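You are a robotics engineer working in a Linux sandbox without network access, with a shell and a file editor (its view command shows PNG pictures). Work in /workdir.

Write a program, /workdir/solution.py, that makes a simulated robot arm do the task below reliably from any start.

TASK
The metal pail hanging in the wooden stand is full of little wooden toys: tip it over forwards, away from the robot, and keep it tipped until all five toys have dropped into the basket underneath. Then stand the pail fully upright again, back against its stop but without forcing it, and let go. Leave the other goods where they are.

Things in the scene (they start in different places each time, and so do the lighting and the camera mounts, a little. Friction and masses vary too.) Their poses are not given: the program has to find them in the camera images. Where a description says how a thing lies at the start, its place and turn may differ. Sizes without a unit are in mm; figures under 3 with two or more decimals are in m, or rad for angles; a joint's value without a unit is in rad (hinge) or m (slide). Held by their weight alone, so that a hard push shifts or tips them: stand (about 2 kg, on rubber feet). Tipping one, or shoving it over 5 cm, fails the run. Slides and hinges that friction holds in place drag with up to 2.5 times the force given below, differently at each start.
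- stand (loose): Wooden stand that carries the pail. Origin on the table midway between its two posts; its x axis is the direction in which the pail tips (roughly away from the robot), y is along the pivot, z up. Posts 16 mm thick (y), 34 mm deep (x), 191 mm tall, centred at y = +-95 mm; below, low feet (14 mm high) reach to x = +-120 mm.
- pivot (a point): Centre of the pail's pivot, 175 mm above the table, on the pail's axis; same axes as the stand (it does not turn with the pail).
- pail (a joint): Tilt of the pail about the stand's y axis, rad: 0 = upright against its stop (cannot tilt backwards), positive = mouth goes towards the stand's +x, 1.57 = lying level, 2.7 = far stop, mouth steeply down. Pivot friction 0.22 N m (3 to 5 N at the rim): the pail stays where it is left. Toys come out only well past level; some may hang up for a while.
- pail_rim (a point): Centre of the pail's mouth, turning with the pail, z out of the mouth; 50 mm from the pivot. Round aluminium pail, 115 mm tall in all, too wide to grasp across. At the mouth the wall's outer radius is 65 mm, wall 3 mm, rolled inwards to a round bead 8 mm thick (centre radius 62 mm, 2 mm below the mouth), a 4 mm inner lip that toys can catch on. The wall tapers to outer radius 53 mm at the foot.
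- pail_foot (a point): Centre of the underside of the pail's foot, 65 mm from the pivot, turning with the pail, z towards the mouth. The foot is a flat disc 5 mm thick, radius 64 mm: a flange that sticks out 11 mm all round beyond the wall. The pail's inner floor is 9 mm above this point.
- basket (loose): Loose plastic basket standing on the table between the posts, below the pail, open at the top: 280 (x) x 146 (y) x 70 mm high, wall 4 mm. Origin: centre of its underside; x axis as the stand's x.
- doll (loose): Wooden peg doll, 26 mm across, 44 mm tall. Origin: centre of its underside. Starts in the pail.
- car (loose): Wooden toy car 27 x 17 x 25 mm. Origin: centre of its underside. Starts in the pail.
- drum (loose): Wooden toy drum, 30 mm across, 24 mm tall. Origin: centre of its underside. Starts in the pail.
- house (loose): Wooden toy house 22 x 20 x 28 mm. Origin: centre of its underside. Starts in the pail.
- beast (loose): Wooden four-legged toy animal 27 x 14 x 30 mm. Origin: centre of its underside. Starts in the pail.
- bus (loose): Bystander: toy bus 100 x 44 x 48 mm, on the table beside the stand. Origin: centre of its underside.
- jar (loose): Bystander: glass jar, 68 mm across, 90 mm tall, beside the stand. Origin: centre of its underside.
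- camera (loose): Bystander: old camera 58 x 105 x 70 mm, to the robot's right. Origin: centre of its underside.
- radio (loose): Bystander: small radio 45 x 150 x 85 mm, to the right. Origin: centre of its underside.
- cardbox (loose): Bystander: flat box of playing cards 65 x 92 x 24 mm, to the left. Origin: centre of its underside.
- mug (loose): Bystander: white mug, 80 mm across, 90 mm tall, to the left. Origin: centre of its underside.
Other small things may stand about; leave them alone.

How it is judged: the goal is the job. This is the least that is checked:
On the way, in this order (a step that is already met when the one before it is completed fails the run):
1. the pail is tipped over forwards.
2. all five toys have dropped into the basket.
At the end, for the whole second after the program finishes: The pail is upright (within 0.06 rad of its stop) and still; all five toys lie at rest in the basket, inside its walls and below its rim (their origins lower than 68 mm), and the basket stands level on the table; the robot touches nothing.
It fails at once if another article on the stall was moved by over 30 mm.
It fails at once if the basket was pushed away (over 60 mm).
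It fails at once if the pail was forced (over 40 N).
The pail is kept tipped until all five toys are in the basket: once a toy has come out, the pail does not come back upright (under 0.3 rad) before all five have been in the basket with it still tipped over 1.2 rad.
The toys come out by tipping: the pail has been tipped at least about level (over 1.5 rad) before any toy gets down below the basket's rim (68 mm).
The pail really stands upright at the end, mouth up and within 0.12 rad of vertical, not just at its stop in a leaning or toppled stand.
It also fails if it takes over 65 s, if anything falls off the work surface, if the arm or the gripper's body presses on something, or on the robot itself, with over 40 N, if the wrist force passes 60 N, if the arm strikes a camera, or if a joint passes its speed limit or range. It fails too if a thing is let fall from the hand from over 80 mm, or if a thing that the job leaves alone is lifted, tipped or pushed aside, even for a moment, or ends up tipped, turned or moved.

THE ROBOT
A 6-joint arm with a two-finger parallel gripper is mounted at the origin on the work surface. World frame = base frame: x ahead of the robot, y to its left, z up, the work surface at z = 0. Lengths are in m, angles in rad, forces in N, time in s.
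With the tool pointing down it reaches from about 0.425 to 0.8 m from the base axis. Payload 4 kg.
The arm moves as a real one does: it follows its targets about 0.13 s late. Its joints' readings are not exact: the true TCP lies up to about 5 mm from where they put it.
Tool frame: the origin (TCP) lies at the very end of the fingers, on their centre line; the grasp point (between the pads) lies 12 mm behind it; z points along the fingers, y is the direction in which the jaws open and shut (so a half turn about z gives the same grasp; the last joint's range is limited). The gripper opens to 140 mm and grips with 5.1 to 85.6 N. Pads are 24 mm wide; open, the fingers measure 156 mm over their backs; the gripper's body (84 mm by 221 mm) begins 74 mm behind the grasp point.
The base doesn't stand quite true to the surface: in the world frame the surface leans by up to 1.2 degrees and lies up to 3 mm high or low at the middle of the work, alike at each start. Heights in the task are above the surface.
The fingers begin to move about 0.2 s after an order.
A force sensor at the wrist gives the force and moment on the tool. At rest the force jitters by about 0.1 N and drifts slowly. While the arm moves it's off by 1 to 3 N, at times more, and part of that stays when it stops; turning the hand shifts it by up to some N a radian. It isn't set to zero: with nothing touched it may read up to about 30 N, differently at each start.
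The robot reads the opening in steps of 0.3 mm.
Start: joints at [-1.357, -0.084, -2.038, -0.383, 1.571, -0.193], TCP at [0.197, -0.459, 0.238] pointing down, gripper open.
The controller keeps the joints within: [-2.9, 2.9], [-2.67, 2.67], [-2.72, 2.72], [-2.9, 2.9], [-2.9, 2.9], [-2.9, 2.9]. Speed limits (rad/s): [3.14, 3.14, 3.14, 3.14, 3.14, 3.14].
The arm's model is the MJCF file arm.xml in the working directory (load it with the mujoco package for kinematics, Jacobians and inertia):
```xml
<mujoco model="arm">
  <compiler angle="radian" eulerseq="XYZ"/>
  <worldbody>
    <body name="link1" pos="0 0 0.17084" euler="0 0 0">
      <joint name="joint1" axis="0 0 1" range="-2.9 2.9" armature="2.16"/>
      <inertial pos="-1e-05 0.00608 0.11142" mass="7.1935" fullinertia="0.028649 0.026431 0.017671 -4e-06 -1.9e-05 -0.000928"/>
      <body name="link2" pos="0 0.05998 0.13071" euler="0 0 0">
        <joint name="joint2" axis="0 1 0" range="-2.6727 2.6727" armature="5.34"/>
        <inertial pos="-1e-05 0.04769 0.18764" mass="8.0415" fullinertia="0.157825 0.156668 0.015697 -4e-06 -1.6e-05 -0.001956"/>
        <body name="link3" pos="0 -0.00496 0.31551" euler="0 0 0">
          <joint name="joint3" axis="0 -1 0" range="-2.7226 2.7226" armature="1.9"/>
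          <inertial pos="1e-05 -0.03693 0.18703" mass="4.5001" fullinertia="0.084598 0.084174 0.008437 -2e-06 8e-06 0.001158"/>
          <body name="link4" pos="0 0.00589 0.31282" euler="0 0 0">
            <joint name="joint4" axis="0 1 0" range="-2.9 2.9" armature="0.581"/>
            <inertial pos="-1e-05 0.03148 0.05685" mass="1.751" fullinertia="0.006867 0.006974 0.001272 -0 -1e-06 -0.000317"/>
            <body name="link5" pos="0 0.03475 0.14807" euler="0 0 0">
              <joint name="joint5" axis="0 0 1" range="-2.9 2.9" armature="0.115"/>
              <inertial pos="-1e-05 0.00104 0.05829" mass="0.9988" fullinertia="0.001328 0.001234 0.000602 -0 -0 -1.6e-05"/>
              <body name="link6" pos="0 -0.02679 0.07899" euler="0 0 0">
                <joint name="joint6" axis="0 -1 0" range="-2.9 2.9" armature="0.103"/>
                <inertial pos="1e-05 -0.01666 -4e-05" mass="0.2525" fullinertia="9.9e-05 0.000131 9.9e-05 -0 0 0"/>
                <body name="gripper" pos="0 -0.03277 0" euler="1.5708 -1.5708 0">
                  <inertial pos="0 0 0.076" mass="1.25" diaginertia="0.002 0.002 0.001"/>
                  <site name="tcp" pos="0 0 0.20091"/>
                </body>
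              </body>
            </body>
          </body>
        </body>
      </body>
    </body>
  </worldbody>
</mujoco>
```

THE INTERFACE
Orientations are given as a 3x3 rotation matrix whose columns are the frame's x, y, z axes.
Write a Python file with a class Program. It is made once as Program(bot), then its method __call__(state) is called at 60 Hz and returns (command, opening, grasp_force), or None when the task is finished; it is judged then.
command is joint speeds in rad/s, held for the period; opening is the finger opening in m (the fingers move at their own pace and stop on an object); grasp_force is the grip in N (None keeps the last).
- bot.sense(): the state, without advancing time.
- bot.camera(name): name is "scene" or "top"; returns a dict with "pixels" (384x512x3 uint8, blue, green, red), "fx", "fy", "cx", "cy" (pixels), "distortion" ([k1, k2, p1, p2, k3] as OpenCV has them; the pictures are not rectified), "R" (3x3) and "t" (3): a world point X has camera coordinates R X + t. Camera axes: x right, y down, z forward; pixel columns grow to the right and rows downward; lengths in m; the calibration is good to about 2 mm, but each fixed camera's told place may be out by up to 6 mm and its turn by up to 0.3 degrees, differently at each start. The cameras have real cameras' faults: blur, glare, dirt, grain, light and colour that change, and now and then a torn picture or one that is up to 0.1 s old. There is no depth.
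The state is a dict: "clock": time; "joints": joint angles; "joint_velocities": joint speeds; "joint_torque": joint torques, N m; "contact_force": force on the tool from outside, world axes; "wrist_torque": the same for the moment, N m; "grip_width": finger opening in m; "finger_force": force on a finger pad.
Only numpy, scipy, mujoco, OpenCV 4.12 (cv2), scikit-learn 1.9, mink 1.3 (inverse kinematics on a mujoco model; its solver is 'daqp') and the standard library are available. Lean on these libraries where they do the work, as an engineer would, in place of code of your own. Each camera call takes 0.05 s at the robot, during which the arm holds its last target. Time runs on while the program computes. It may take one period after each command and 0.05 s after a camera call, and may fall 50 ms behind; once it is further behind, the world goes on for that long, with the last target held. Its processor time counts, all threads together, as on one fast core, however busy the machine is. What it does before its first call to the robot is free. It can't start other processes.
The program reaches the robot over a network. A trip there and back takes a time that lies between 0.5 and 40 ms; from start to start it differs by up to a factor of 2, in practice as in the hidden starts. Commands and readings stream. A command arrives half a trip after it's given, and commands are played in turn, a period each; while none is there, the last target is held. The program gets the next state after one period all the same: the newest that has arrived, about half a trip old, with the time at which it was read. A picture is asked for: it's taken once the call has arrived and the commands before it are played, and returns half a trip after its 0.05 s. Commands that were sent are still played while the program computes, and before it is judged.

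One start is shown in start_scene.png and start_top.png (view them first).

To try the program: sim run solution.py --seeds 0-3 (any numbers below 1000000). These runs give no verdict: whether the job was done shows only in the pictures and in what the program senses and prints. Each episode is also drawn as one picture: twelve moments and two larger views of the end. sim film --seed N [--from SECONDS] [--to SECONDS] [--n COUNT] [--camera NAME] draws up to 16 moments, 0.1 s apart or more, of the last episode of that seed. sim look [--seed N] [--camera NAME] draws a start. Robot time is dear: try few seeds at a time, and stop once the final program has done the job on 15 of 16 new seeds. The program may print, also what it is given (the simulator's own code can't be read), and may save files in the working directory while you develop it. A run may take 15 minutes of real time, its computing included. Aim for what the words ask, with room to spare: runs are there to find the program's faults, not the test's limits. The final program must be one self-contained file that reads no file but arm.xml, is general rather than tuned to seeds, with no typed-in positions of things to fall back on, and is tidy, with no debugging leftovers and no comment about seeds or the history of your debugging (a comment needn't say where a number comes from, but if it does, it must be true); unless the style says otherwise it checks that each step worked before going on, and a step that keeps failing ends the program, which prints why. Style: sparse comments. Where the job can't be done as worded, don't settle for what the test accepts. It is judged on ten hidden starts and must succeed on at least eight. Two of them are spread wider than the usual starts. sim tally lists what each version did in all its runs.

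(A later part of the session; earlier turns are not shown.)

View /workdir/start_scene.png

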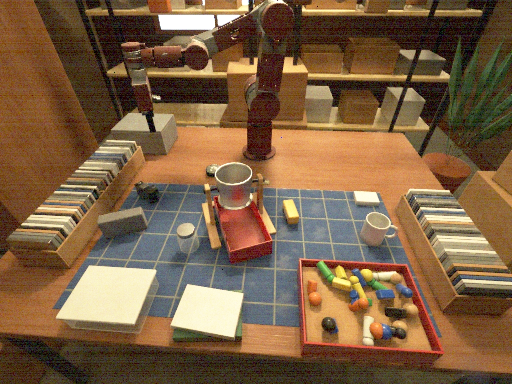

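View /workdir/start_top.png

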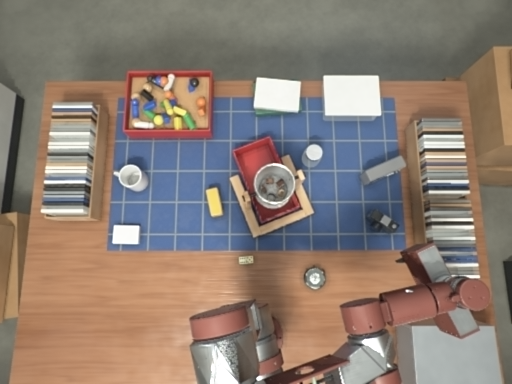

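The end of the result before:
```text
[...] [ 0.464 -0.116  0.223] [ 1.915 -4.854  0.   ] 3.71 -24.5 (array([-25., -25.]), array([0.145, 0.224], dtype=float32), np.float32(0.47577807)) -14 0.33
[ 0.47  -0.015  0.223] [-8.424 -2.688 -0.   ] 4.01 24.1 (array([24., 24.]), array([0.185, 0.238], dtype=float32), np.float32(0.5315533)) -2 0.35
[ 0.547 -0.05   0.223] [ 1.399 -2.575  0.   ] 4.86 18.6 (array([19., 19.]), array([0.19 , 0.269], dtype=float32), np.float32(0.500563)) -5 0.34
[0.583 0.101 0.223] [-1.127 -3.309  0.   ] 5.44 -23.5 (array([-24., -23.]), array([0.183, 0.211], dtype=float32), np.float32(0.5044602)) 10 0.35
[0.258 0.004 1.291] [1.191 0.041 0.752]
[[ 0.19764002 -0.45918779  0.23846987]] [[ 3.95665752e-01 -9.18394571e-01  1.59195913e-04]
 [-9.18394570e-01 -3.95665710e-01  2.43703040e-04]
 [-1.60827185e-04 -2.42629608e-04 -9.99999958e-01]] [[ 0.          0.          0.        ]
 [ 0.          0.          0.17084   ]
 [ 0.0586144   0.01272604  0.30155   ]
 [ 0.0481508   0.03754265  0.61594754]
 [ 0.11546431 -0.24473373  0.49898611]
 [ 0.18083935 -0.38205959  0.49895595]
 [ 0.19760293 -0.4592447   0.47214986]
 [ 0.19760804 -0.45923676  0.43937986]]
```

```bash
cd /workdir; cat > dev/mot.py <<'E'
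import mink, mujoco, pickle, time
DT=1/60
TIP_HALF=.012
SAFE=.115
D=np.radians

class Failure(Exception):
    pass

def turn(p, a):
    return np.array([p[0]*np.cos(a)+p[1]*np.sin(a), p[1]*np.cos(a)-p[0]*np.sin(a)])

def tool(point, lean, across=0., up=0.):
    return np.r_[point + turn((across, up), lean), lean]

def sched(t, ts, ls):
    return D(np.interp(np.degrees(t), ts, ls))

def front_bead(t):
    return tool(turn((BEAD_RING,BEAD_Z),t), sched(t,[10,72],[0,20]), 0, BEAD_RADIUS)
def rear_wall(t):
    return tool(turn((-.0635,.036),t), sched(t,[70,110,155],[-20,0,12]), TIP_HALF)
def flange_hook(t):
    lean=sched(t,[95,155],[-10,0])
    depth=min(.008/max(np.cos(t-lean-D(96)),.1),.014)
    return tool(turn((-.064,-.060),t), lean, TIP_HALF,-depth)
def flange_edge(t):
    return tool(turn((-.064,-.060),t), sched(t,[35,95],[0,10]), -.004)
def rear_bead(t):
    return tool(turn((-BEAD_RING,BEAD_Z),t), sched(t,[5,35],[0,25]), 0, BEAD_RADIUS)

class Program:
    def __init__(self, bot):
        self.bot=bot
        self.model=mujoco.MjModel.from_xml_path('arm.xml')
        self.target=mink.Configuration(self.model)
        self.actual=mink.Configuration(self.model)
        self.task=mink.FrameTask('tcp','site',1.,.3,lm_damping=1e-3)
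        self.limits=[mink.ConfigurationLimit(self.model), mink.VelocityLimit(self.model,{f'joint{i}':2.4 for i in range(1,7)})]
        self.script=self.run()
        self.log=[];self.shots=[];self.tag='';self.pose=np.zeros(3);self.bias=np.zeros(3)
        self.axes=np.eye(3);self.pivot=np.zeros(3)

    def __call__(self, state):
        self.state=state
        try:
            v=next(self.script)
            self.log.append((self.tag,state['clock'],self.pose.copy(),self.measured(),self.force(),state['joints'],self.target.q.copy(),state['grip_width']))
            return v,0.,40.
        except Failure as e:
            print('Failed:',e)
        except StopIteration:
            pass
        name='data/run_%d.pkl'%int(time.time()*1000);print(name)
        pickle.dump(dict(log=self.log,shots=self.shots,pivot=self.pivot,axes=self.axes,rims=self.rims),open(name,'wb'))

    def frame(self,pose):
        R=self.axes@rot_y(pose[2])@np.diag([1.,-1,-1])
        return mink.SE3.from_rotation_and_translation(mink.SO3.from_matrix(R), self.pivot+self.axes@[pose[0],0,pose[1]])

    def measured(self):
        self.actual.update(self.state['joints'])
        p=self.actual.get_transform_frame_to_world('tcp','site').translation()
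        return ((p-self.pivot)@self.axes)[::2]

    def force(self):
        return (self.state['contact_force']-self.bias)@self.axes

    def track(self,frame):
        self.task.set_target(frame)
        v=mink.solve_ik(self.target,[self.task],DT,'daqp',1e-6,limits=self.limits)
        self.target.integrate_inplace(v,DT)
        return v

    def step(self,pose):
        self.pose=np.array(pose)
        return self.track(self.frame(pose))

    def wait(self,seconds):
        for _ in range(round(seconds/DT)):
            yield self.step(self.pose)

    def tare(self):
        yield from self.wait(.3)
        F=[]
        for v in self.wait(.12):
            F.append(self.state['contact_force']);yield v
        self.bias=np.mean(F,0)

    def ramp(self,seconds):
        s=np.linspace(0,1,max(2,round(seconds/DT))+1)[1:]
        return (1-np.cos(np.pi*s))/2

    def move(self,goal,speed=.2):
        start=self.pose;d=goal-start
        for s in self.ramp(.2+max(np.hypot(*d[:2])/speed,abs(d[2])/.8)):
            yield self.step(start+s*d)

    def raised(self,pose):
        return tool(pose[:2],pose[2],0,max(0,SAFE-pose[1])/np.cos(pose[2]))

    def go(self,goal):
        yield from self.move(self.raised(self.pose))
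        yield from self.move(self.raised(goal))
        yield from self.move(goal)

    def look(self):
        sh={n:[self.bot.camera(n) for _ in range(3)] for n in('top','scene')}
        self.shots.append((self.tag,sh))
        return [View(sh[n]) for n in sh]

    def probe(self,direction,reach,speed=.008):
        yield from self.tare()
        start=self.pose;d=np.array(direction)
        for s in np.arange(0,reach,speed*DT):
            yield self.step(start+np.r_[d*s,0])
            if -self.force()[::2]@d>2.5:
                hit=self.measured()
                yield self.step(np.r_[hit-d*.0005,start[2]])
                yield from self.move(np.r_[hit-d*.005,start[2]])
                return hit
        raise Failure('no touch')

    def push(self,path,a,b):
        self.tag='go'
        s=np.sign(b-a)
        yield from self.go(path(D(a-12*s)))
        yield from self.tare()
        self.tag=path.__name__
        a=D(a-12*s);b=D(b)
        for k in self.ramp(abs(b-a)/.45):
            t=a+k*(b-a)
            yield self.step(path(t))
            if np.linalg.norm(self.force())>18:
                print('guard',self.tag,np.degrees(t),self.force());break
        else:
            yield from self.wait(.25)
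        yield from self.move(path(t-s*D(6)))
        self.tag='up'
        yield from self.move(self.raised(self.pose))
        yield from self.wait(.1)
        self.tag=path.__name__
        self.look()

    def run(self):
        views=self.look()
        self.rims,_=find_rim(views)
        self.axes=rot_z(find_yaw(views,self.rims)[0])
        self.pivot=np.mean(self.rims,0)-[0,0,BEAD_Z]
        print(self.pivot,self.axes[1,0])
        self.target.update(self.state['joints'])
        start=self.target.get_transform_frame_to_world('tcp','site')
        self.pose=np.array([-BEAD_RING,SAFE,0]);goal=self.frame(self.pose)
        p0,p1=start.translation(),goal.translation()
        pol=lambda p:np.array([np.hypot(*p[:2]),np.arctan2(p[1],p[0]),p[2]])
        for s in self.ramp(2.2):
            r,a,z=pol(p0)+(pol(p1)-pol(p0))*[s,s,min(1,3*s)]
            yield self.track(mink.SE3.from_rotation_and_translation(start.rotation().interpolate(goal.rotation(),s),np.array([r*np.cos(a),r*np.sin(a),z])))
        self.tag='pz'
        top=rear_bead(0)
        yield from self.move(top+[0,.012,0])
        hit=yield from self.probe((0,-1),.024)
        dz=hit[1]-top[1];self.pivot[2]+=dz;self.pose[1]-=dz
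        self.tag='px'
        x=-(BEAD_RING-BEAD_RADIUS-TIP_HALF-.0005)
        yield from self.move(np.array([x+.015,.062,0]))
        yield from self.move(np.array([x+.015,.042,0]))
        hit=yield from self.probe((-1,0),.03)
        dx=hit[0]-x;self.pivot+=self.axes[:,0]*dx;self.pose[0]-=dx
        print('dz,dx',dz,dx)
        self.look()
        yield from self.push(front_bead,0,72)
        if STOP: return
        yield from self.push(rear_wall,72,152)
        yield from self.wait(1.)
        yield from self.push(flange_hook,152,95)
        yield from self.push(flange_edge,95,35)
        yield from self.push(rear_bead,35,0)
E
cat > dev/plot.py <<'E'
import pickle,glob,sys,numpy as np
f=sorted(glob.glob('data/run_*'))[int(sys.argv[1]) if len(sys.argv)>1 else -1]
d=pickle.load(open(f,'rb'));np.set_printoptions(precision=1,suppress=True,linewidth=150)
tags=sys.argv[3].split(',') if len(sys.argv)>3 else None
for l in d['log'][::int(sys.argv[2]) if len(sys.argv)>2 else 10]:
    if tags is None or l[0] in tags: print('%-12s%6.2f'%l[:2],l[2]*[1e3,1e3,57.3],l[3]*1e3,l[4],round(l[5][2],2),round(l[7]*1e3,1))
E
(sed '/^if __name__/,$d' dev/vis.py; echo STOP=True; cat dev/mot.py) > dev/t1.py; sim run dev/t1.py --seeds 9 --film; python dev/plot.py -1 6
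```

```text
seed 9: ran (8.05 s, 0.23 s of it while the program computed)
  peaks (forces smoothed over 0.04 s; joint_speed as a share of its limit): {'wrist_N': 7.05, 'joint_speed': 0.25}
  printed:
    [5.17522065e-01 1.11714878e-04 1.75000003e-01] 0.24929065889458854
    Failed: no touch
    data/run_1799220235700.pkl
seed 9 drawn, picture: /workdir/pics/film_17_9.png
1 run
              0.00 [-62. 115.   0.] [-424.3   55.5] [-3.2 -1.1 -3.9] -2.05 140.5
              0.76 [-62. 115.   0.] [-424.4   55.3] [-3.5 -1.  -4.3] -2.05 140.5
              0.86 [-62. 115.   0.] [-423.3   56.1] [-3.8 -0.7 -5.2] -2.05 140.5
              0.96 [-62. 115.   0.] [-417.3   61.3] [-3.9 -1.4 -4.6] -2.04 131.5
              1.06 [-62. 115.   0.] [-405.8   67.2] [-4.7 -1.6 -4. ] -2.03 111.0
              1.16 [-62. 115.   0.] [-389.2   73.5] [-3.8 -2.4 -5.3] -2.02 89.0
              1.26 [-62. 115.   0.] [-368.4   80.4] [-4.8 -1.7 -5. ] -2.01 66.6
              1.36 [-62. 115.   0.] [-343.8   88.9] [-2.7 -2.7 -5.2] -2.0 44.2
              1.46 [-62. 115.   0.] [-316.3   98.6] [-2.9 -0.3 -5.2] -1.98 22.1
              1.56 [-62. 115.   0.] [-286.8  109.4] [-3.  -3.  -5.3] -1.96 3.8
              1.66 [-62. 115.   0.] [-256.1  120.4] [-4.9 -2.5 -1.8] -1.94 0.3
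              1.76 [-62. 115.   0.] [-225.8  123. ] [-2.5 -3.1 -4.7] -1.94 0.3
              1.86 [-62. 115.   0.] [-196.8  122.9] [-2.8 -2.6 -3.5] -1.95 0.3
              1.96 [-62. 115.   0.] [-169.7  122.9] [-2.1 -2.4 -4.3] -1.96 0.3
              2.06 [-62. 115.   0.] [-145.3  122.9] [-2.4 -0.8 -4. ] -1.97 0.3
              2.16 [-62. 115.   0.] [-124.   122.9] [-2.3  0.4 -4.1] -1.98 0.3
              2.26 [-62. 115.   0.] [-106.2  123. ] [-2.3 -0.9 -3.4] -1.99 0.3
              2.36 [-62. 115.   0.] [-91.8 123. ] [-2.  -1.1 -3.3] -1.99 0.3
              2.46 [-62. 115.   0.] [-80.5 123. ] [-2.9 -0.1 -3.2] -2.0 0.3
              2.56 [-62. 115.   0.] [-72.1 123. ] [-3.  -0.7 -3.8] -2.01 0.3
              2.66 [-62. 115.   0.] [-66.2 123. ] [-2.2 -0.6 -3.4] -2.01 0.3
              2.76 [-62. 115.   0.] [-62.2 123.1] [-3.  -0.2 -4. ] -2.01 0.3
pz            2.86 [-62.  114.8   0. ] [-59.8 123.1] [-3.3  0.3 -3.8] -2.02 0.3
pz            2.96 [-62. 107.   0.] [-58.8 123. ] [-3.2 -0.1 -3.9] -2.02 0.3
pz            3.06 [-62.  91.   0.] [-58.  121.2] [-3.7 -1.  -2.8] -2.03 0.3
pz            3.16 [-62.   74.3   0. ] [-57.6 110. ] [-3.4 -0.9 -3.9] -2.06 0.3
pz            3.26 [-62.   64.7   0. ] [-58.2  92.2] [-3.1 -0.8 -4.9] -2.1 0.3
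pz            3.36 [-62.  64.   0.] [-59.   77.2] [-4.5 -1.3 -4.2] -2.14 0.3
pz            3.46 [-62.  64.   0.] [-59.1  71.4] [-3.7 -0.9 -6. ] -2.15 0.3
pz            3.56 [-62.  64.   0.] [-57.6  72.9] [-3.2 -1.  -4.1] -2.15 0.3
pz            3.66 [-62.  64.   0.] [-57.7  72.6] [-3.1 -0.6 -4.6] -2.15 0.3
pz            3.76 [-62.   63.7   0. ] [-57.5  72.8] [-0.  -0.2  0.1] -2.15 0.3
pz            3.86 [-62.   62.9   0. ] [-57.6  72.4] [ 0.  -0.4  0.1] -2.15 0.3
pz            3.96 [-62.   62.1   0. ] [-57.6  71.6] [ 0.1 -0.2  0. ] -2.15 0.3
pz            4.06 [-62.   61.3   0. ] [-57.7  70.6] [0.1 0.2 0. ] -2.15 0.3
pz            4.16 [-62.   60.5   0. ] [-57.7  69.8] [ 0.2  0.  -0. ] -2.16 0.3
pz            4.26 [-62.   59.7   0. ] [-57.7  68.9] [-0.  0.  0.] -2.16 0.3
pz            4.36 [-62.   58.9   0. ] [-57.7  68.1] [-0.1  0.2  0. ] -2.16 0.3
pz            4.46 [-62.   58.1   0. ] [-57.7  67.3] [0.  0.4 0.2] -2.16 0.3
pz            4.56 [-62.   57.3   0. ] [-57.7  66.5] [-0.1  0.2  0.4] -2.16 0.3
pz            4.66 [-62.   56.5   0. ] [-57.7  65.7] [-0.2 -0.1  0.3] -2.16 0.3
pz            4.76 [-62.   55.7   0. ] [-57.7  64.9] [-0.  -0.6  0.3] -2.17 0.3
pz            4.86 [-62.   54.9   0. ] [-57.6  64.1] [-0.1 -0.1  0.1] -2.17 0.3
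pz            4.96 [-62.   54.1   0. ] [-57.6  63.3] [-0.3  0.   0.4] -2.17 0.3
pz            5.06 [-62.   53.3   0. ] [-57.6  62.5] [-0.2 -0.   0.2] -2.17 0.3
pz            5.16 [-62.   52.5   0. ] [-57.6  61.7] [-0.3 -0.2  0.1] -2.17 0.3
pz            5.26 [-62.   51.7   0. ] [-57.6  60.9] [-0.3 -0.1  0.1] -2.18 0.3
pz            5.36 [-62.   50.9   0. ] [-57.6  60.1] [ 0.1 -0.1  0.1] -2.18 0.3
pz            5.46 [-62.   50.1   0. ] [-57.6  59.3] [ 0.1 -0.4  0.1] -2.18 0.3
pz            5.56 [-62.   49.3   0. ] [-57.6  58.5] [-0.1 -0.3 -0. ] -2.18 0.3
pz            5.66 [-62.   48.5   0. ] [-57.6  57.7] [-0.4 -0.2  0.2] -2.18 0.3
pz            5.76 [-62.   47.7   0. ] [-57.5  56.9] [ 0.1 -0.2  0.2] -2.19 0.3
pz            5.86 [-62.   46.9   0. ] [-57.5  56.1] [-0.1 -0.1 -0.2] -2.19 0.3
pz            5.96 [-62.   46.1   0. ] [-57.5  55.3] [-0.2 -0.1 -0.2] -2.19 0.3
pz            6.06 [-62.   45.3   0. ] [-57.5  54.5] [-0.1 -0.  -0. ] -2.19 0.3
pz            6.16 [-62.   44.5   0. ] [-57.5  53.7] [-0.1 -0.1 -0.1] -2.19 0.3
pz            6.26 [-62.   43.7   0. ] [-57.5  52.9] [ 0.1 -0.  -0. ] -2.19 0.3
pz            6.36 [-62.   42.9   0. ] [-57.5  52.1] [-0.2  0.  -0.1] -2.2 0.3
pz            6.46 [-62.   42.1   0. ] [-57.5  51.3] [-0.  -0.3 -0.1] -2.2 0.3
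pz            6.56 [-62.   41.3   0. ] [-57.5  50.4] [ 0.2  0.1 -0.1] -2.2 0.3
pz            6.66 [-62.   40.5   0. ] [-57.4  49.6] [-0.1  0.2  0.1] -2.2 0.3
```

```bash
cd /workdir; python -c "
import pickle,glob,numpy as np
np.set_printoptions(precision=1,suppress=True,linewidth=150)
d=pickle.load(open(sorted(glob.glob('data/run_*'))[-1],'rb'));L=d['log']
for i in list(range(0,40,3))+list(range(40,len(L),12)):print(round(L[i][1],2),1e3*(L[i][5]-L[max(i-9,0)][6]),1e3*(L[i][5]-L[0][5]))
"; sim film --seed 9 --from 6 --to 6.5 --n 1
```

View /workdir/pics/film_17_9.png

```text
0.0 [-0.2  0.1 -0.  -0.1 -0.   0. ] [0. 0. 0. 0. 0. 0.]
0.71 [-0.2  0.1 -0.1 -0.  -0.   0. ] [-0.   0.1 -0.1  0.1 -0.  -0. ]
0.76 [-0.2  0.2 -0.2  0.  -0.   0. ] [-0.1  0.1 -0.2  0.1 -0.   0. ]
0.81 [ 0.   0.1 -0.1  0.1 -0.2  0. ] [ 0.2  0.1 -0.1  0.2 -0.2 -0. ]
0.86 [-0.3  0.2  0.4 -0.4 -0.3  0. ] [ 2.3 -0.7  1.   1.  -0.3 -0.7]
0.91 [-0.6 -0.4  2.1 -1.3 -0.3 -0.1] [ 7.1 -3.1  3.9  3.  -0.3 -2.2]
0.96 [-1.  -1.3  4.  -2.5 -0.4 -0. ] [14.7 -6.6  7.7  6.3 -0.3 -4.3]
1.01 [-1.3 -2.   5.5 -3.3 -0.5  0.1] [ 25.  -10.9  11.7  11.5  -0.3  -7.2]
1.06 [-1.6 -2.5  6.3 -3.7 -0.5  0.2] [ 38.2 -15.9  15.8  18.6  -0.3 -10.8]
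1.11 [-1.8 -2.8  6.8 -4.1 -0.6  0.3] [ 54.  -21.5  20.2  27.2  -0.2 -15.1]
1.16 [-2.2 -3.   6.9 -4.5 -0.5  0.5] [ 72.2 -27.7  25.   37.2  -0.  -20.1]
1.21 [-2.7 -2.9  6.7 -4.8 -0.5  0.6] [ 92.8 -34.2  30.2  48.6   0.1 -25.7]
1.26 [-3.2 -2.7  6.5 -5.  -0.5  0.8] [115.6 -41.3  36.   61.4   0.2 -32. ]
1.31 [-3.7 -2.6  6.3 -5.4 -0.4  1. ] [140.8 -49.   42.6  75.2   0.4 -38.8]
1.32 [-3.8 -2.6  6.2 -5.5 -0.4  1. ] [149.6 -51.6  45.   80.1   0.5 -41.3]
1.52 [-5.6 -2.5  5.5 -6.7 -0.3  1.6] [272.2 -85.8  80.  147.1   1.1 -74.8]
1.73 [-6.7 -4.1  7.8 -8.3 -0.1  2.1] [ 418.  -116.9  105.2  195.4    1.7 -114.6]
1.93 [-7.4 -3.8  9.8 -3.5  0.   2.4] [ 575.  -136.8   89.2  199.6    2.  -157.4]
2.12 [-7.2 -4.   9.9 -3.4  0.3  2.5] [ 730.8 -157.    71.8  199.6    2.  -199.7]
2.33 [-6.4 -4.3  9.8 -3.4  0.8  2.3] [ 872.6 -175.6   56.1  199.9    2.1 -238. ]
2.52 [-5.  -4.7  9.6 -3.3  1.4  2.1] [ 989.  -190.8   43.5  200.4    2.1 -269.3]
2.73 [-3.  -5.1  9.3 -3.3  1.4  1.6] [1070.4 -201.5   34.7  200.9    1.7 -291.2]
2.92 [-1.8 -4.8  9.4 -3.6  0.7  1. ] [1109.  -206.2   30.8  200.9    0.7 -301.8]
3.12 [-0.7 -6.6 10.8 -6.6 -0.1  0.1] [1112.6 -201.4    3.6  162.6   -0.1 -303.4]
3.33 [-0.8 -7.4 14.2  6.  -0.   0. ] [1112.5 -170.4  -78.4   58.    -0.  -303.5]
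3.52 [-0.8 -5.4 10.5 -2.1 -0.1 -0. ] [1112.5 -158.2 -101.6   20.3   -0.1 -303.5]
3.73 [-0.5 -5.3 10.3 -4.3 -0.   0. ] [1112.8 -158.1 -101.8   18.1   -0.1 -303.5]
3.92 [-0.2 -4.8  9.8 -4.6 -0.  -0. ] [1113.1 -157.1 -103.3   16.2   -0.1 -303.5]
4.12 [-0.1 -4.6  9.5 -4.3 -0.  -0. ] [1113.2 -154.7 -107.3   10.6   -0.1 -303.5]
4.33 [-0.1 -4.5  9.5 -4.3 -0.  -0. ] [1113.2 -152.4 -111.2    4.5   -0.1 -303.5]
4.53 [-0.1 -4.5  9.5 -4.3 -0.   0. ] [1113.2 -150.2 -115.    -1.5   -0.1 -303.5]
4.72 [-0.1 -4.5  9.5 -4.3 -0.   0. ] [1113.2 -147.9 -118.8   -7.6   -0.1 -303.5]
4.92 [-0.1 -4.5  9.5 -4.3 -0.  -0. ] [1113.2 -145.6 -122.5  -13.6   -0.1 -303.5]
5.12 [-0.1 -4.5  9.5 -4.3 -0.   0. ] [1113.2 -143.3 -126.3  -19.7   -0.1 -303.5]
5.33 [-0.1 -4.5  9.5 -4.3 -0.  -0. ] [1113.2 -140.9 -130.   -25.8   -0.1 -303.5]
5.53 [-0.1 -4.5  9.5 -4.3 -0.  -0. ] [1113.2 -138.4 -133.7  -32.    -0.1 -303.5]
5.72 [-0.1 -4.5  9.5 -4.3 -0.  -0. ] [1113.2 -135.9 -137.3  -38.1   -0.1 -303.5]
5.92 [-0.1 -4.5  9.5 -4.3 -0.  -0. ] [1113.2 -133.4 -141.   -44.3   -0.1 -303.5]
6.12 [-0.1 -4.5  9.5 -4.3 -0.   0. ] [1113.2 -130.8 -144.6  -50.5   -0.1 -303.5]
6.33 [-0.1 -4.5  9.5 -4.3 -0.  -0. ] [1113.2 -128.2 -148.2  -56.7   -0.1 -303.5]
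6.53 [-0.1 -4.5  9.5 -4.3 -0.  -0. ] [1113.2 -125.6 -151.8  -62.9   -0.1 -303.5]
picture: /workdir/pics/part_0_9.png
```

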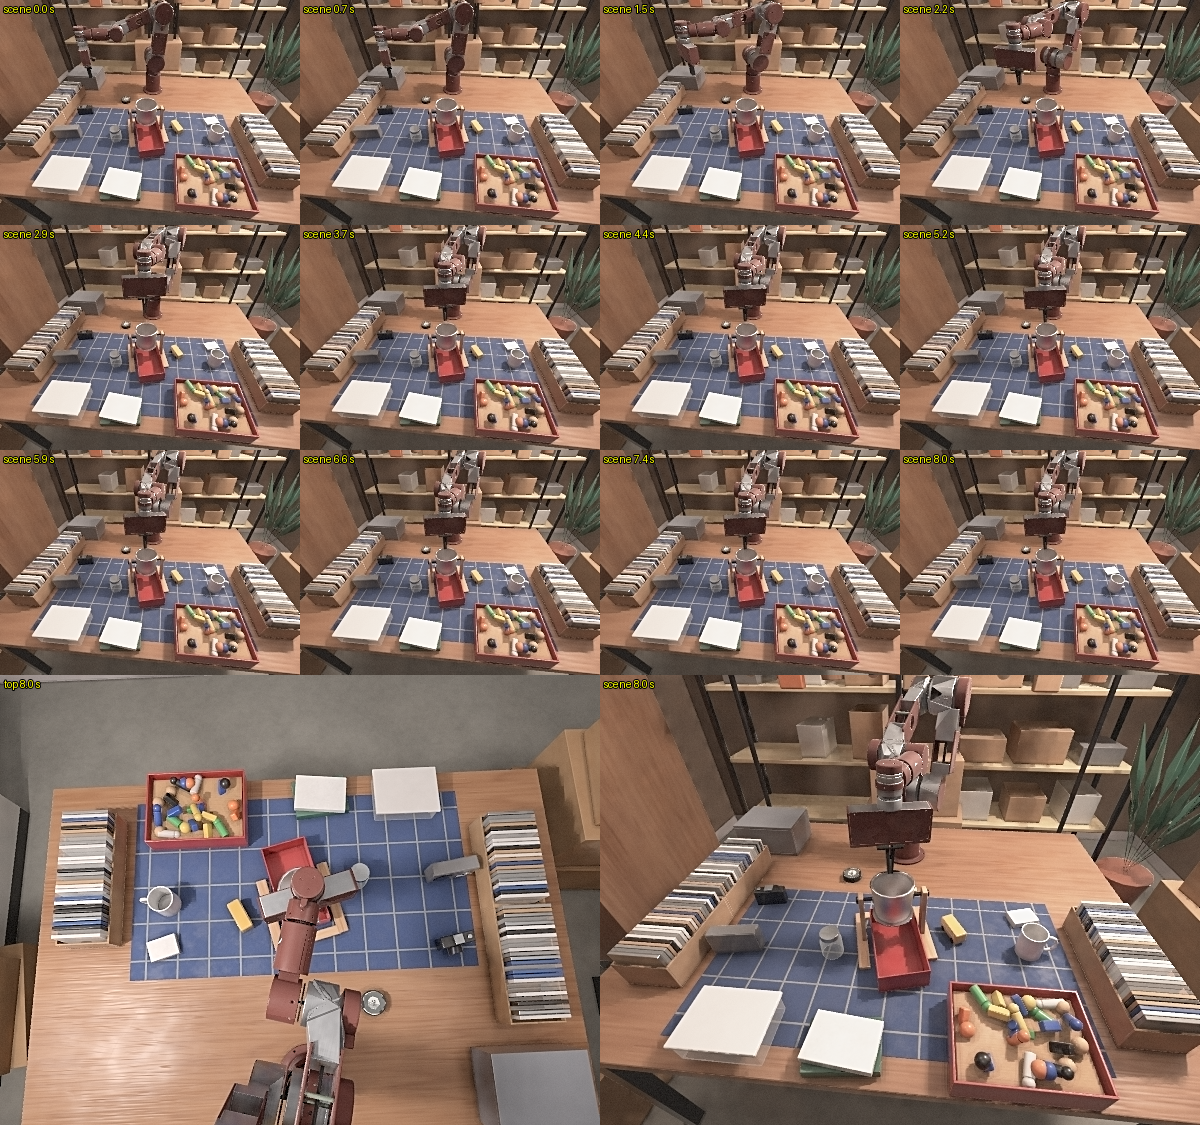

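```bash
cd /workdir; python - <<'E'
s=open('dev/mot.py').read()
s=s.replace("""        self.tag='pz'
""","""        self.tag='pz'
        yield from self.wait(.5)
        self.target.update(self.state['joints'])
""").replace("(0,-1),.024","(0,-1),.028")
open('dev/mot.py','w').write(s)
E
(sed '/^if __name__/,$d' dev/vis.py; echo STOP=True; cat dev/mot.py) > dev/t1.py; sim run dev/t1.py --seeds 9 ; python dev/plot.py -1 4 pz,px,front_bead
```

```text
seed 9: ran (19.41 s, 0.23 s of it while the program computed)
  peaks (forces smoothed over 0.04 s; joint_speed as a share of its limit): {'wrist_N': 10.85, 'joint_speed': 0.32}
  printed:
    [5.17522065e-01 1.11714878e-04 1.75000003e-01] 0.24929065889458854
    dz,dx -0.003426908818673677 -0.0023674223935414504
    data/run_1799220289349.pkl
seed 9 drawn, picture: /workdir/pics/film_18_9.png
1 run
pz            2.86 [-62. 115.   0.] [-59.8 123.1] [-3.3  0.3 -3.8] -2.02 0.3
pz            2.92 [-62. 115.   0.] [-59. 123.] [-2.7  0.4 -4.2] -2.02 0.3
pz            2.99 [-62. 115.   0.] [-58.7 122.9] [-3.2 -0.4 -4.5] -2.02 0.3
pz            3.06 [-62. 115.   0.] [-58.7 122.9] [-3.4 -0.7 -4.4] -2.02 0.3
pz            3.12 [-62. 115.   0.] [-58.7 122.9] [-3.4 -0.8 -4.3] -2.02 0.3
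pz            3.19 [-62. 115.   0.] [-58.7 122.9] [-3.3 -0.6 -4.5] -2.02 0.3
pz            3.26 [-62. 115.   0.] [-58.7 122.9] [-3.3 -0.7 -4.6] -2.02 0.3
pz            3.33 [-62. 115.   0.] [-58.6 123. ] [-3.5 -0.7 -4.4] -2.02 0.3
pz            3.39 [-62.  113.5   0. ] [-58.6 123. ] [-3.3 -0.9 -4.6] -2.02 0.3
pz            3.46 [-62. 107.   0.] [-58.6 122.8] [-3.4 -1.4 -2.9] -2.02 0.3
pz            3.52 [-62.   96.8   0. ] [-60.  118.1] [-3.9 -1.1 -3.3] -2.03 0.3
pz            3.59 [-62.   85.1   0. ] [-61.3 110. ] [-3.4 -1.  -4.7] -2.04 0.3
pz            3.66 [-62.   74.3   0. ] [-61.4 100.9] [-3.3 -0.2 -3.5] -2.07 0.3
pz            3.73 [-62.   66.7   0. ] [-61.6  89.8] [-4.4 -1.4 -4.8] -2.1 0.3
pz            3.79 [-62.  64.   0.] [-62.3  78.1] [-3.5 -1.7 -5.5] -2.12 0.3
pz            3.86 [-62.  64.   0.] [-63.   68.7] [-3.5 -1.9 -5.2] -2.15 0.3
pz            3.92 [-62.  64.   0.] [-63.4  63.6] [-3.8 -0.7 -6. ] -2.16 0.3
pz            3.99 [-62.  64.   0.] [-62.6  63.4] [-2.9 -0.5 -5. ] -2.16 0.3
pz            4.06 [-62.  64.   0.] [-61.6  64.7] [-3.1 -0.5 -3.5] -2.16 0.3
pz            4.12 [-62.  64.   0.] [-61.7  64.3] [-3.3 -0.5 -4.9] -2.16 0.3
pz            4.19 [-62.  64.   0.] [-61.7  64.5] [-3.1 -0.2 -4.5] -2.16 0.3
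pz            4.26 [-62.   63.7   0. ] [-61.5  64.6] [-0.1 -0.2  0.5] -2.16 0.3
pz            4.33 [-62.   63.2   0. ] [-61.7  64.4] [-0.2 -0.   0.4] -2.16 0.3
pz            4.39 [-62.   62.7   0. ] [-61.6  64.4] [-0.2 -0.1  0.6] -2.16 0.3
pz            4.46 [-62.   62.1   0. ] [-61.6  63.9] [0.  0.1 0.5] -2.16 0.3
pz            4.53 [-62.   61.6   0. ] [-61.7  63.1] [-0.3 -0.1  0.5] -2.16 0.3
pz            4.59 [-62.   61.1   0. ] [-61.8  62.5] [-0.2 -0.2  0.6] -2.16 0.3
pz            4.66 [-62.   60.5   0. ] [-61.8  61.9] [-0.2 -0.4  0.6] -2.16 0.3
pz            4.72 [-62.  60.   0.] [-61.8  61.4] [-0.  -0.8  0.6] -2.17 0.3
pz            4.79 [-62.   59.5   0. ] [-61.8  60.8] [-0.1 -0.6  0.7] -2.17 0.3
pz            4.86 [-62.   58.9   0. ] [-61.8  60.3] [-0.1 -0.4  0.4] -2.17 0.3
pz            4.92 [-62.   58.4   0. ] [-61.8  59.7] [-0.3 -0.3  0.7] -2.17 0.3
pz            4.99 [-62.   57.9   0. ] [-61.8  59.2] [-0.2 -0.4  0.6] -2.17 0.3
pz            5.06 [-62.   57.3   0. ] [-61.8  58.6] [-0.2 -0.4  0.5] -2.17 0.3
pz            5.12 [-62.   56.8   0. ] [-61.8  58.1] [-0.2 -0.4  0.5] -2.17 0.3
pz            5.19 [-62.   56.3   0. ] [-61.8  57.6] [-0.4 -0.3  0.5] -2.17 0.3
pz            5.26 [-62.   55.7   0. ] [-61.8  57. ] [-0.4 -0.4  0.4] -2.18 0.3
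pz            5.33 [-62.   55.2   0. ] [-61.8  56.5] [-0.2 -0.6  0.4] -2.18 0.3
pz            5.39 [-62.   54.7   0. ] [-61.8  56. ] [ 0.1 -0.5  0.4] -2.18 0.3
pz            5.46 [-62.   54.1   0. ] [-61.8  55.4] [ 0.1 -0.8  0.4] -2.18 0.3
pz            5.53 [-62.   53.6   0. ] [-61.8  54.9] [-0.4 -0.6  0.6] -2.18 0.3
pz            5.59 [-62.   53.1   0. ] [-61.8  54.4] [-0.2 -0.7  0.4] -2.18 0.3
pz            5.66 [-62.   52.5   0. ] [-61.8  53.8] [-0.4 -0.5  0.5] -2.18 0.3
pz            5.72 [-62.  52.   0.] [-61.8  53.3] [-0.  -0.9  0.4] -2.18 0.3
pz            5.79 [-62.   51.5   0. ] [-61.8  52.8] [ 0.1 -0.5  0.2] -2.19 0.3
pz            5.86 [-62.   50.9   0. ] [-61.8  52.2] [-0.1 -0.5  0.2] -2.19 0.3
pz            5.92 [-62.   50.4   0. ] [-61.8  51.7] [-0.3 -0.5  0.3] -2.19 0.3
pz            5.99 [-62.   49.9   0. ] [-61.8  51.2] [-0.  -0.1  0.3] -2.19 0.3
pz            6.06 [-62.   49.3   0. ] [-61.8  50.6] [-0.1 -0.3  0.3] -2.19 0.3
pz            6.12 [-62.   48.8   0. ] [-61.8  50.1] [-0.2 -0.5  0.5] -2.19 0.3
pz            6.19 [-62.   48.3   0. ] [-61.8  49.6] [-0.2 -0.1  0.2] -2.19 0.3
pz            6.26 [-62.   47.7   0. ] [-61.8  49. ] [ 0.  -0.3  0.3] -2.19 0.3
pz            6.33 [-62.   47.2   0. ] [-61.8  48.6] [-1.3 -0.1  2.2] -2.2 0.3
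pz            6.39 [-61.6  49.3   0. ] [-61.6  48.5] [-3.8  1.1  4.8] -2.2 0.3
pz            6.46 [-61.6  51.1   0. ] [-61.4  48.5] [-3.8  1.   5.6] -2.2 0.3
pz            6.53 [-61.6  53.    0. ] [-61.6  48.6] [-0.2 -0.7  2.1] -2.19 0.3
px            6.59 [-61.5  57.    0. ] [-62.1  52.4] [-0.3 -0.  -0.3] -2.19 0.3
px            6.66 [-57.5  57.7   0. ] [-62.   54.2] [-0.3  0.3  0.3] -2.19 0.3
px            6.72 [-49.5  58.9   0. ] [-61.   56.4] [-0.8 -0.8  0.7] -2.18 0.3
px            6.79 [-40.4  60.4   0. ] [-58.   57.9] [-1.7 -0.  -0.1] -2.17 0.3
px            6.86 [-33.2  61.6   0. ] [-51.6  59.2] [-0.7 -0.5  0.4] -2.15 0.3
px            6.92 [-30.5  62.    0. ] [-43.5  60.3] [-0.  -0.5  1.1] -2.13 0.3
px            6.99 [-30.5  59.7   0. ] [-36.2  61.2] [ 0.1 -0.2  0.9] -2.1 0.3
px            7.06 [-30.5  53.7   0. ] [-32.   61.4] [ 0.9 -0.7  1. ] -2.09 0.3
px            7.12 [-30.5  47.    0. ] [-30.6  60.1] [-0.2 -0.6  0.4] -2.09 0.3
px            7.19 [-30.5  42.6   0. ] [-29.7  56.7] [ 0.4 -1.4  1.1] -2.1 0.3
px            7.26 [-30.5  42.    0. ] [-30.1  50.1] [-0.5 -0.5 -0.2] -2.11 0.3
px            7.33 [-30.5  42.    0. ] [-31.2  43.6] [-0.6 -0.7 -0.6] -2.12 0.3
px            7.39 [-30.5  42.    0. ] [-31.4  41.2] [-0.7 -0.6 -0.5] -2.13 0.3
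px            7.46 [-30.5  42.    0. ] [-30.5  42. ] [-0.1 -0.4  0.7] -2.13 0.3
px            7.53 [-30.5  42.    0. ] [-30.1  42.5] [-0.2 -0.6  0.6] -2.13 0.3
px            7.59 [-30.5  42.    0. ] [-30.3  42.1] [-0.5 -0.5  0. ] -2.13 0.3
px            7.66 [-30.5  42.    0. ] [-30.1  42.5] [ 0.  -0.2  0.6] -2.13 0.3
px            7.72 [-31.  42.   0.] [-30.2  42.3] [ 0.2 -0.2  0. ] -2.13 0.3
px            7.79 [-31.6  42.    0. ] [-30.2  42.3] [ 0.3 -0.1  0.2] -2.13 0.3
px            7.86 [-32.1  42.    0. ] [-30.5  42. ] [ 0.6 -0.2 -0.4] -2.13 0.3
px            7.92 [-32.6  42.    0. ] [-31.1  41.6] [ 0.3  0.1 -0.3] -2.13 0.3
px            7.99 [-33.2  42.    0. ] [-31.5  41.8] [0.2 0.  0. ] -2.13 0.3
px            8.06 [-33.7  42.    0. ] [-32.  42.] [ 0.4 -0.1  0. ] -2.13 0.3
px            8.12 [-34.2  42.    0. ] [-32.5  42.1] [ 0.1 -0.2  0. ] -2.14 0.3
px            8.19 [-34.8  42.    0. ] [-33.   42.2] [ 0.1 -0.3  0. ] -2.14 0.3
px            8.26 [-35.3  42.    0. ] [-33.6  42.2] [ 0.4 -0.3  0.3] -2.14 0.3
px            8.32 [-35.8  42.    0. ] [-34.2  42.1] [-0.1 -0.1 -0.1] -2.14 0.3
px            8.39 [-36.4  42.    0. ] [-34.8  42.1] [-0.1 -0.  -0.2] -2.14 0.3
px            8.46 [-36.9  42.    0. ] [-35.4  42.1] [ 0.  -0.1 -0.3] -2.14 0.3
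px            8.53 [-37.4  42.    0. ] [-35.9  42.1] [-0.3 -0.1  0.1] -2.14 0.3
px            8.59 [-38.  42.   0.] [-36.5  42.1] [-0.2  0.3  0.1] -2.15 0.3
px            8.66 [-38.5  42.    0. ] [-37.   42.1] [ 0.3  0.3 -0.1] -2.15 0.3
px            8.72 [-39.  42.   0.] [-37.6  42.1] [0.2 0.3 0.2] -2.15 0.3
px            8.79 [-39.6  42.    0. ] [-38.1  42.1] [0.2 0.2 0.3] -2.15 0.3
px            8.86 [-40.1  42.    0. ] [-38.6  42.1] [ 0.6 -0.1 -0. ] -2.15 0.3
px            8.93 [-40.6  42.    0. ] [-39.2  42.1] [0.5 0.1 0. ] -2.15 0.3
px            8.99 [-41.2  42.    0. ] [-39.7  42.1] [ 0.6 -0.  -0.1] -2.16 0.3
px            9.06 [-41.7  42.    0. ] [-40.2  42.1] [ 0.2 -0.  -0.3] -2.16 0.3
px            9.12 [-42.2  42.    0. ] [-40.8  42. ] [ 0.1 -0.2  0.2] -2.16 0.3
px            9.19 [-42.8  42.    0. ] [-41.3  42.1] [0.3 0.1 0.2] -2.16 0.3
px            9.26 [-43.3  42.    0. ] [-41.8  42.1] [ 0.2 -0.2  0.2] -2.16 0.3
px            9.32 [-43.8  42.    0. ] [-42.4  42. ] [ 0.2  0.1 -0.3] -2.16 0.3
px            9.39 [-44.4  42.    0. ] [-42.9  42.1] [ 0.3  0.  -0. ] -2.16 0.3
px            9.46 [-44.9  42.    0. ] [-43.4  42.1] [ 0.2 -0.1 -0. ] -2.17 0.3
px            9.53 [-45.4  42.    0. ] [-44.  42.] [ 0.2 -0.3  0.1] -2.17 0.3
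px            9.59 [-46.  42.   0.] [-44.5  42. ] [ 0.  -0.1  0.2] -2.17 0.3
px            9.66 [-46.5  42.    0. ] [-45.  42.] [ 0.2 -0.2  0.2] -2.17 0.3
px            9.72 [-47.  42.   0.] [-45.6  42. ] [ 0.1 -0.1  0.3] -2.17 0.3
px            9.79 [-47.6  42.    0. ] [-46.1  42. ] [ 0.  -0.2  0.4] -2.17 0.3
px            9.86 [-48.1  42.    0. ] [-46.6  42. ] [ 0.3 -0.4  0.6] -2.18 0.3
px            9.93 [-48.6  42.    0. ] [-47.1  42.1] [ 0.8 -0.   0.3] -2.18 0.3
px            9.99 [-49.2  42.    0. ] [-47.5  42.2] [ 1.7 -0.2 -0.3] -2.18 0.3
px           10.06 [-47.4  42.3   0. ] [-47.9  42.3] [ 3.2 -0.3 -0.9] -2.18 0.3
px           10.12 [-46.4  42.3   0. ] [-48.1  42.5] [ 6.3 -1.2 -2.7] -2.18 0.3
px           10.19 [-44.3  42.3   0. ] [-48.   42.5] [ 3.3  0.  -1. ] -2.18 0.3
px           10.26 [-42.9  42.3   0. ] [-47.3  42.3] [0.2 0.2 0. ] -2.18 0.3
front_bead   12.83 [50.7 63.8  0. ] [51.3 64.6] [-0.1 -0.   0.7] -1.83 0.3
front_bead   12.90 [50.9 63.7  0. ] [51.1 64.3] [-0.2 -0.   0.5] -1.83 0.3
front_bead   12.97 [51.2 63.4  0. ] [51.1 64.3] [-0.1 -0.2  0.5] -1.83 0.3
front_bead   13.03 [51.8 62.9  0. ] [51.2 64.3] [0.  0.  0.6] -1.83 0.3
front_bead   13.10 [52.5 62.3  0. ] [51.3 63.8] [-0.2  0.2  0.7] -1.83 0.3
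front_bead   13.17 [53.3 61.5  0. ] [51.5 62.8] [-0.5 -0.4  0.5] -1.83 0.3
front_bead   13.23 [54.4 60.5  0. ] [52. 62.] [-0.3 -0.5  0.3] -1.83 0.3
front_bead   13.30 [55.5 59.4  0. ] [53.  61.5] [-0.1 -0.3  0.6] -1.83 0.3
front_bead   13.37 [56.8 58.1  0. ] [54.1 60.7] [-0.4  0.   0.5] -1.83 0.3
front_bead   13.43 [58.2 56.6  0. ] [55.2 59.7] [-0.6  0.4  0.4] -1.83 0.3
front_bead   13.50 [59.6 54.9  0. ] [56.5 58.4] [0.  0.2 0. ] -1.82 0.3
front_bead   13.57 [61.2 53.1  0. ] [57.8 57. ] [0.1 0.3 0.1] -1.82 0.3
front_bead   13.63 [62.8 51.   0. ] [59.3 55.4] [0.2 0.3 0.4] -1.82 0.3
front_bead   13.70 [64.4 48.8  0. ] [60.8 53.6] [0.5 0.4 0.2] -1.82 0.3
front_bead   13.77 [66.  46.4  0. ] [62.4 51.6] [0.4 0.1 0.2] -1.82 0.3
front_bead   13.83 [67.6 43.8  0. ] [64.2 50.2] [-3.9  1.2  5.8] -1.82 0.3
front_bead   13.90 [69.1 41.   0. ] [66.2 48.7] [-3.7  0.9  6.6] -1.81 0.3
front_bead   13.97 [70.7 38.1  0.6] [68.  46.3] [-2.7  0.8  7.1] -1.81 0.3
front_bead   14.03 [72.1 35.   1.4] [69.7 43.7] [-2.2  1.3  7.8] -1.81 0.3
front_bead   14.10 [73.5 31.7  2.3] [71.4 41.1] [-3.   2.   7.7] -1.8 0.3
front_bead   14.17 [74.7 28.4  3.1] [73.1 38.1] [-3.1  1.2  7.1] -1.78 0.3
front_bead   14.23 [75.8 24.9  4. ] [74.7 35. ] [-2.9  1.2  7.7] -1.77 0.3
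front_bead   14.30 [76.8 21.4  4.8] [76.2 31.8] [-2.1  1.7  7.3] -1.75 0.3
front_bead   14.37 [77.6 17.7  5.7] [77.6 28.5] [-1.   1.5  7.9] -1.73 0.3
front_bead   14.43 [78.2 14.1  6.6] [78.8 25.1] [-0.3  1.1  8.6] -1.71 0.3
front_bead   14.50 [78.7 10.4  7.4] [79.9 21.6] [-0.2  1.2  7.8] -1.69 0.3
front_bead   14.57 [78.9  6.7  8.3] [80.8 18.1] [1.2 1.6 8.7] -1.67 0.3
front_bead   14.63 [79.   3.1  9.2] [81.5 14.5] [1.3 1.4 9. ] -1.66 0.3
front_bead   14.70 [79.  -0.6 10. ] [82.1 11. ] [2.1 1.  9.1] -1.64 0.3
front_bead   14.77 [78.8 -4.1 10.8] [82.5  7.4] [2.7 0.9 9. ] -1.62 0.3
front_bead   14.83 [78.4 -7.5 11.7] [82.8  3.9] [3.3 1.  9.5] -1.61 0.3
front_bead   14.90 [ 77.9 -10.9  12.5] [82.9  0.4] [4.6 1.3 9.4] -1.59 0.3
front_bead   14.97 [ 77.2 -14.1  13.2] [82.8 -3. ] [6.  1.4 8.4] -1.58 0.3
front_bead   15.03 [ 76.5 -17.1  14. ] [82.6 -6.3] [7.  1.7 8.1] -1.56 0.3
front_bead   15.10 [ 75.7 -20.   14.7] [82.3 -9.5] [7.6 1.7 7.6] -1.55 0.3
front_bead   15.17 [ 74.8 -22.8  15.4] [ 81.9 -12.5] [9.  0.5 7.9] -1.54 0.3
front_bead   15.23 [ 73.9 -25.3  16. ] [ 81.3 -15.5] [8.2 1.1 7.2] -1.53 0.3
front_bead   15.30 [ 72.9 -27.7  16.6] [ 80.3 -18.5] [8.7 0.8 6.9] -1.52 0.3
front_bead   15.37 [ 72.  -29.8  17.2] [ 79.3 -21.3] [8.3 0.7 6.7] -1.51 0.3
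front_bead   15.43 [ 71.1 -31.8  17.7] [ 78.3 -23.9] [8.6 0.4 6. ] -1.5 0.3
front_bead   15.50 [ 70.2 -33.6  18.1] [ 77.3 -26.2] [7.7 0.8 6.6] -1.49 0.3
front_bead   15.57 [ 69.3 -35.1  18.5] [ 76.4 -28.4] [8.3 0.9 6.4] -1.48 0.3
front_bead   15.63 [ 68.6 -36.5  18.9] [ 75.4 -30.3] [8.4 0.4 6.8] -1.48 0.3
front_bead   15.70 [ 67.9 -37.6  19.2] [ 74.6 -32.1] [8.3 0.4 6.1] -1.47 0.3
front_bead   15.77 [ 67.3 -38.6  19.5] [ 73.7 -33.6] [7.9 0.5 6.6] -1.47 0.3
front_bead   15.83 [ 66.9 -39.3  19.7] [ 73.  -34.9] [8.  0.6 6.6] -1.46 0.3
front_bead   15.90 [ 66.5 -39.9  19.9] [ 72.3 -36. ] [7.9 0.2 6.1] -1.46 0.3
front_bead   15.97 [ 66.3 -40.2  20. ] [ 71.8 -36.9] [8.1 0.5 5.8] -1.46 0.3
front_bead   16.03 [ 66.2 -40.4  20. ] [ 71.4 -37.5] [7.3 0.3 6.1] -1.45 0.3
front_bead   16.10 [ 66.2 -40.4  20. ] [ 71.1 -38. ] [8.  0.8 5.8] -1.45 0.3
front_bead   16.17 [ 66.2 -40.4  20. ] [ 70.9 -38.3] [7.9 0.7 5.7] -1.45 0.3
front_bead   16.23 [ 66.2 -40.4  20. ] [ 70.9 -38.3] [7.9 0.5 5.7] -1.45 0.3
front_bead   16.30 [ 66.2 -40.4  20. ] [ 70.9 -38.3] [8.  0.7 5.6] -1.45 0.3
front_bead   16.37 [ 66.9 -39.2  19.7] [ 70.9 -38.3] [8.  0.6 5.8] -1.45 0.3
front_bead   16.43 [ 68.5 -36.5  18.9] [ 70.9 -38.3] [7.9 0.5 5.7] -1.45 0.3
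front_bead   16.50 [ 69.9 -34.   18.3] [ 70.8 -38.3] [6.6 0.5 4.6] -1.45 0.3
```

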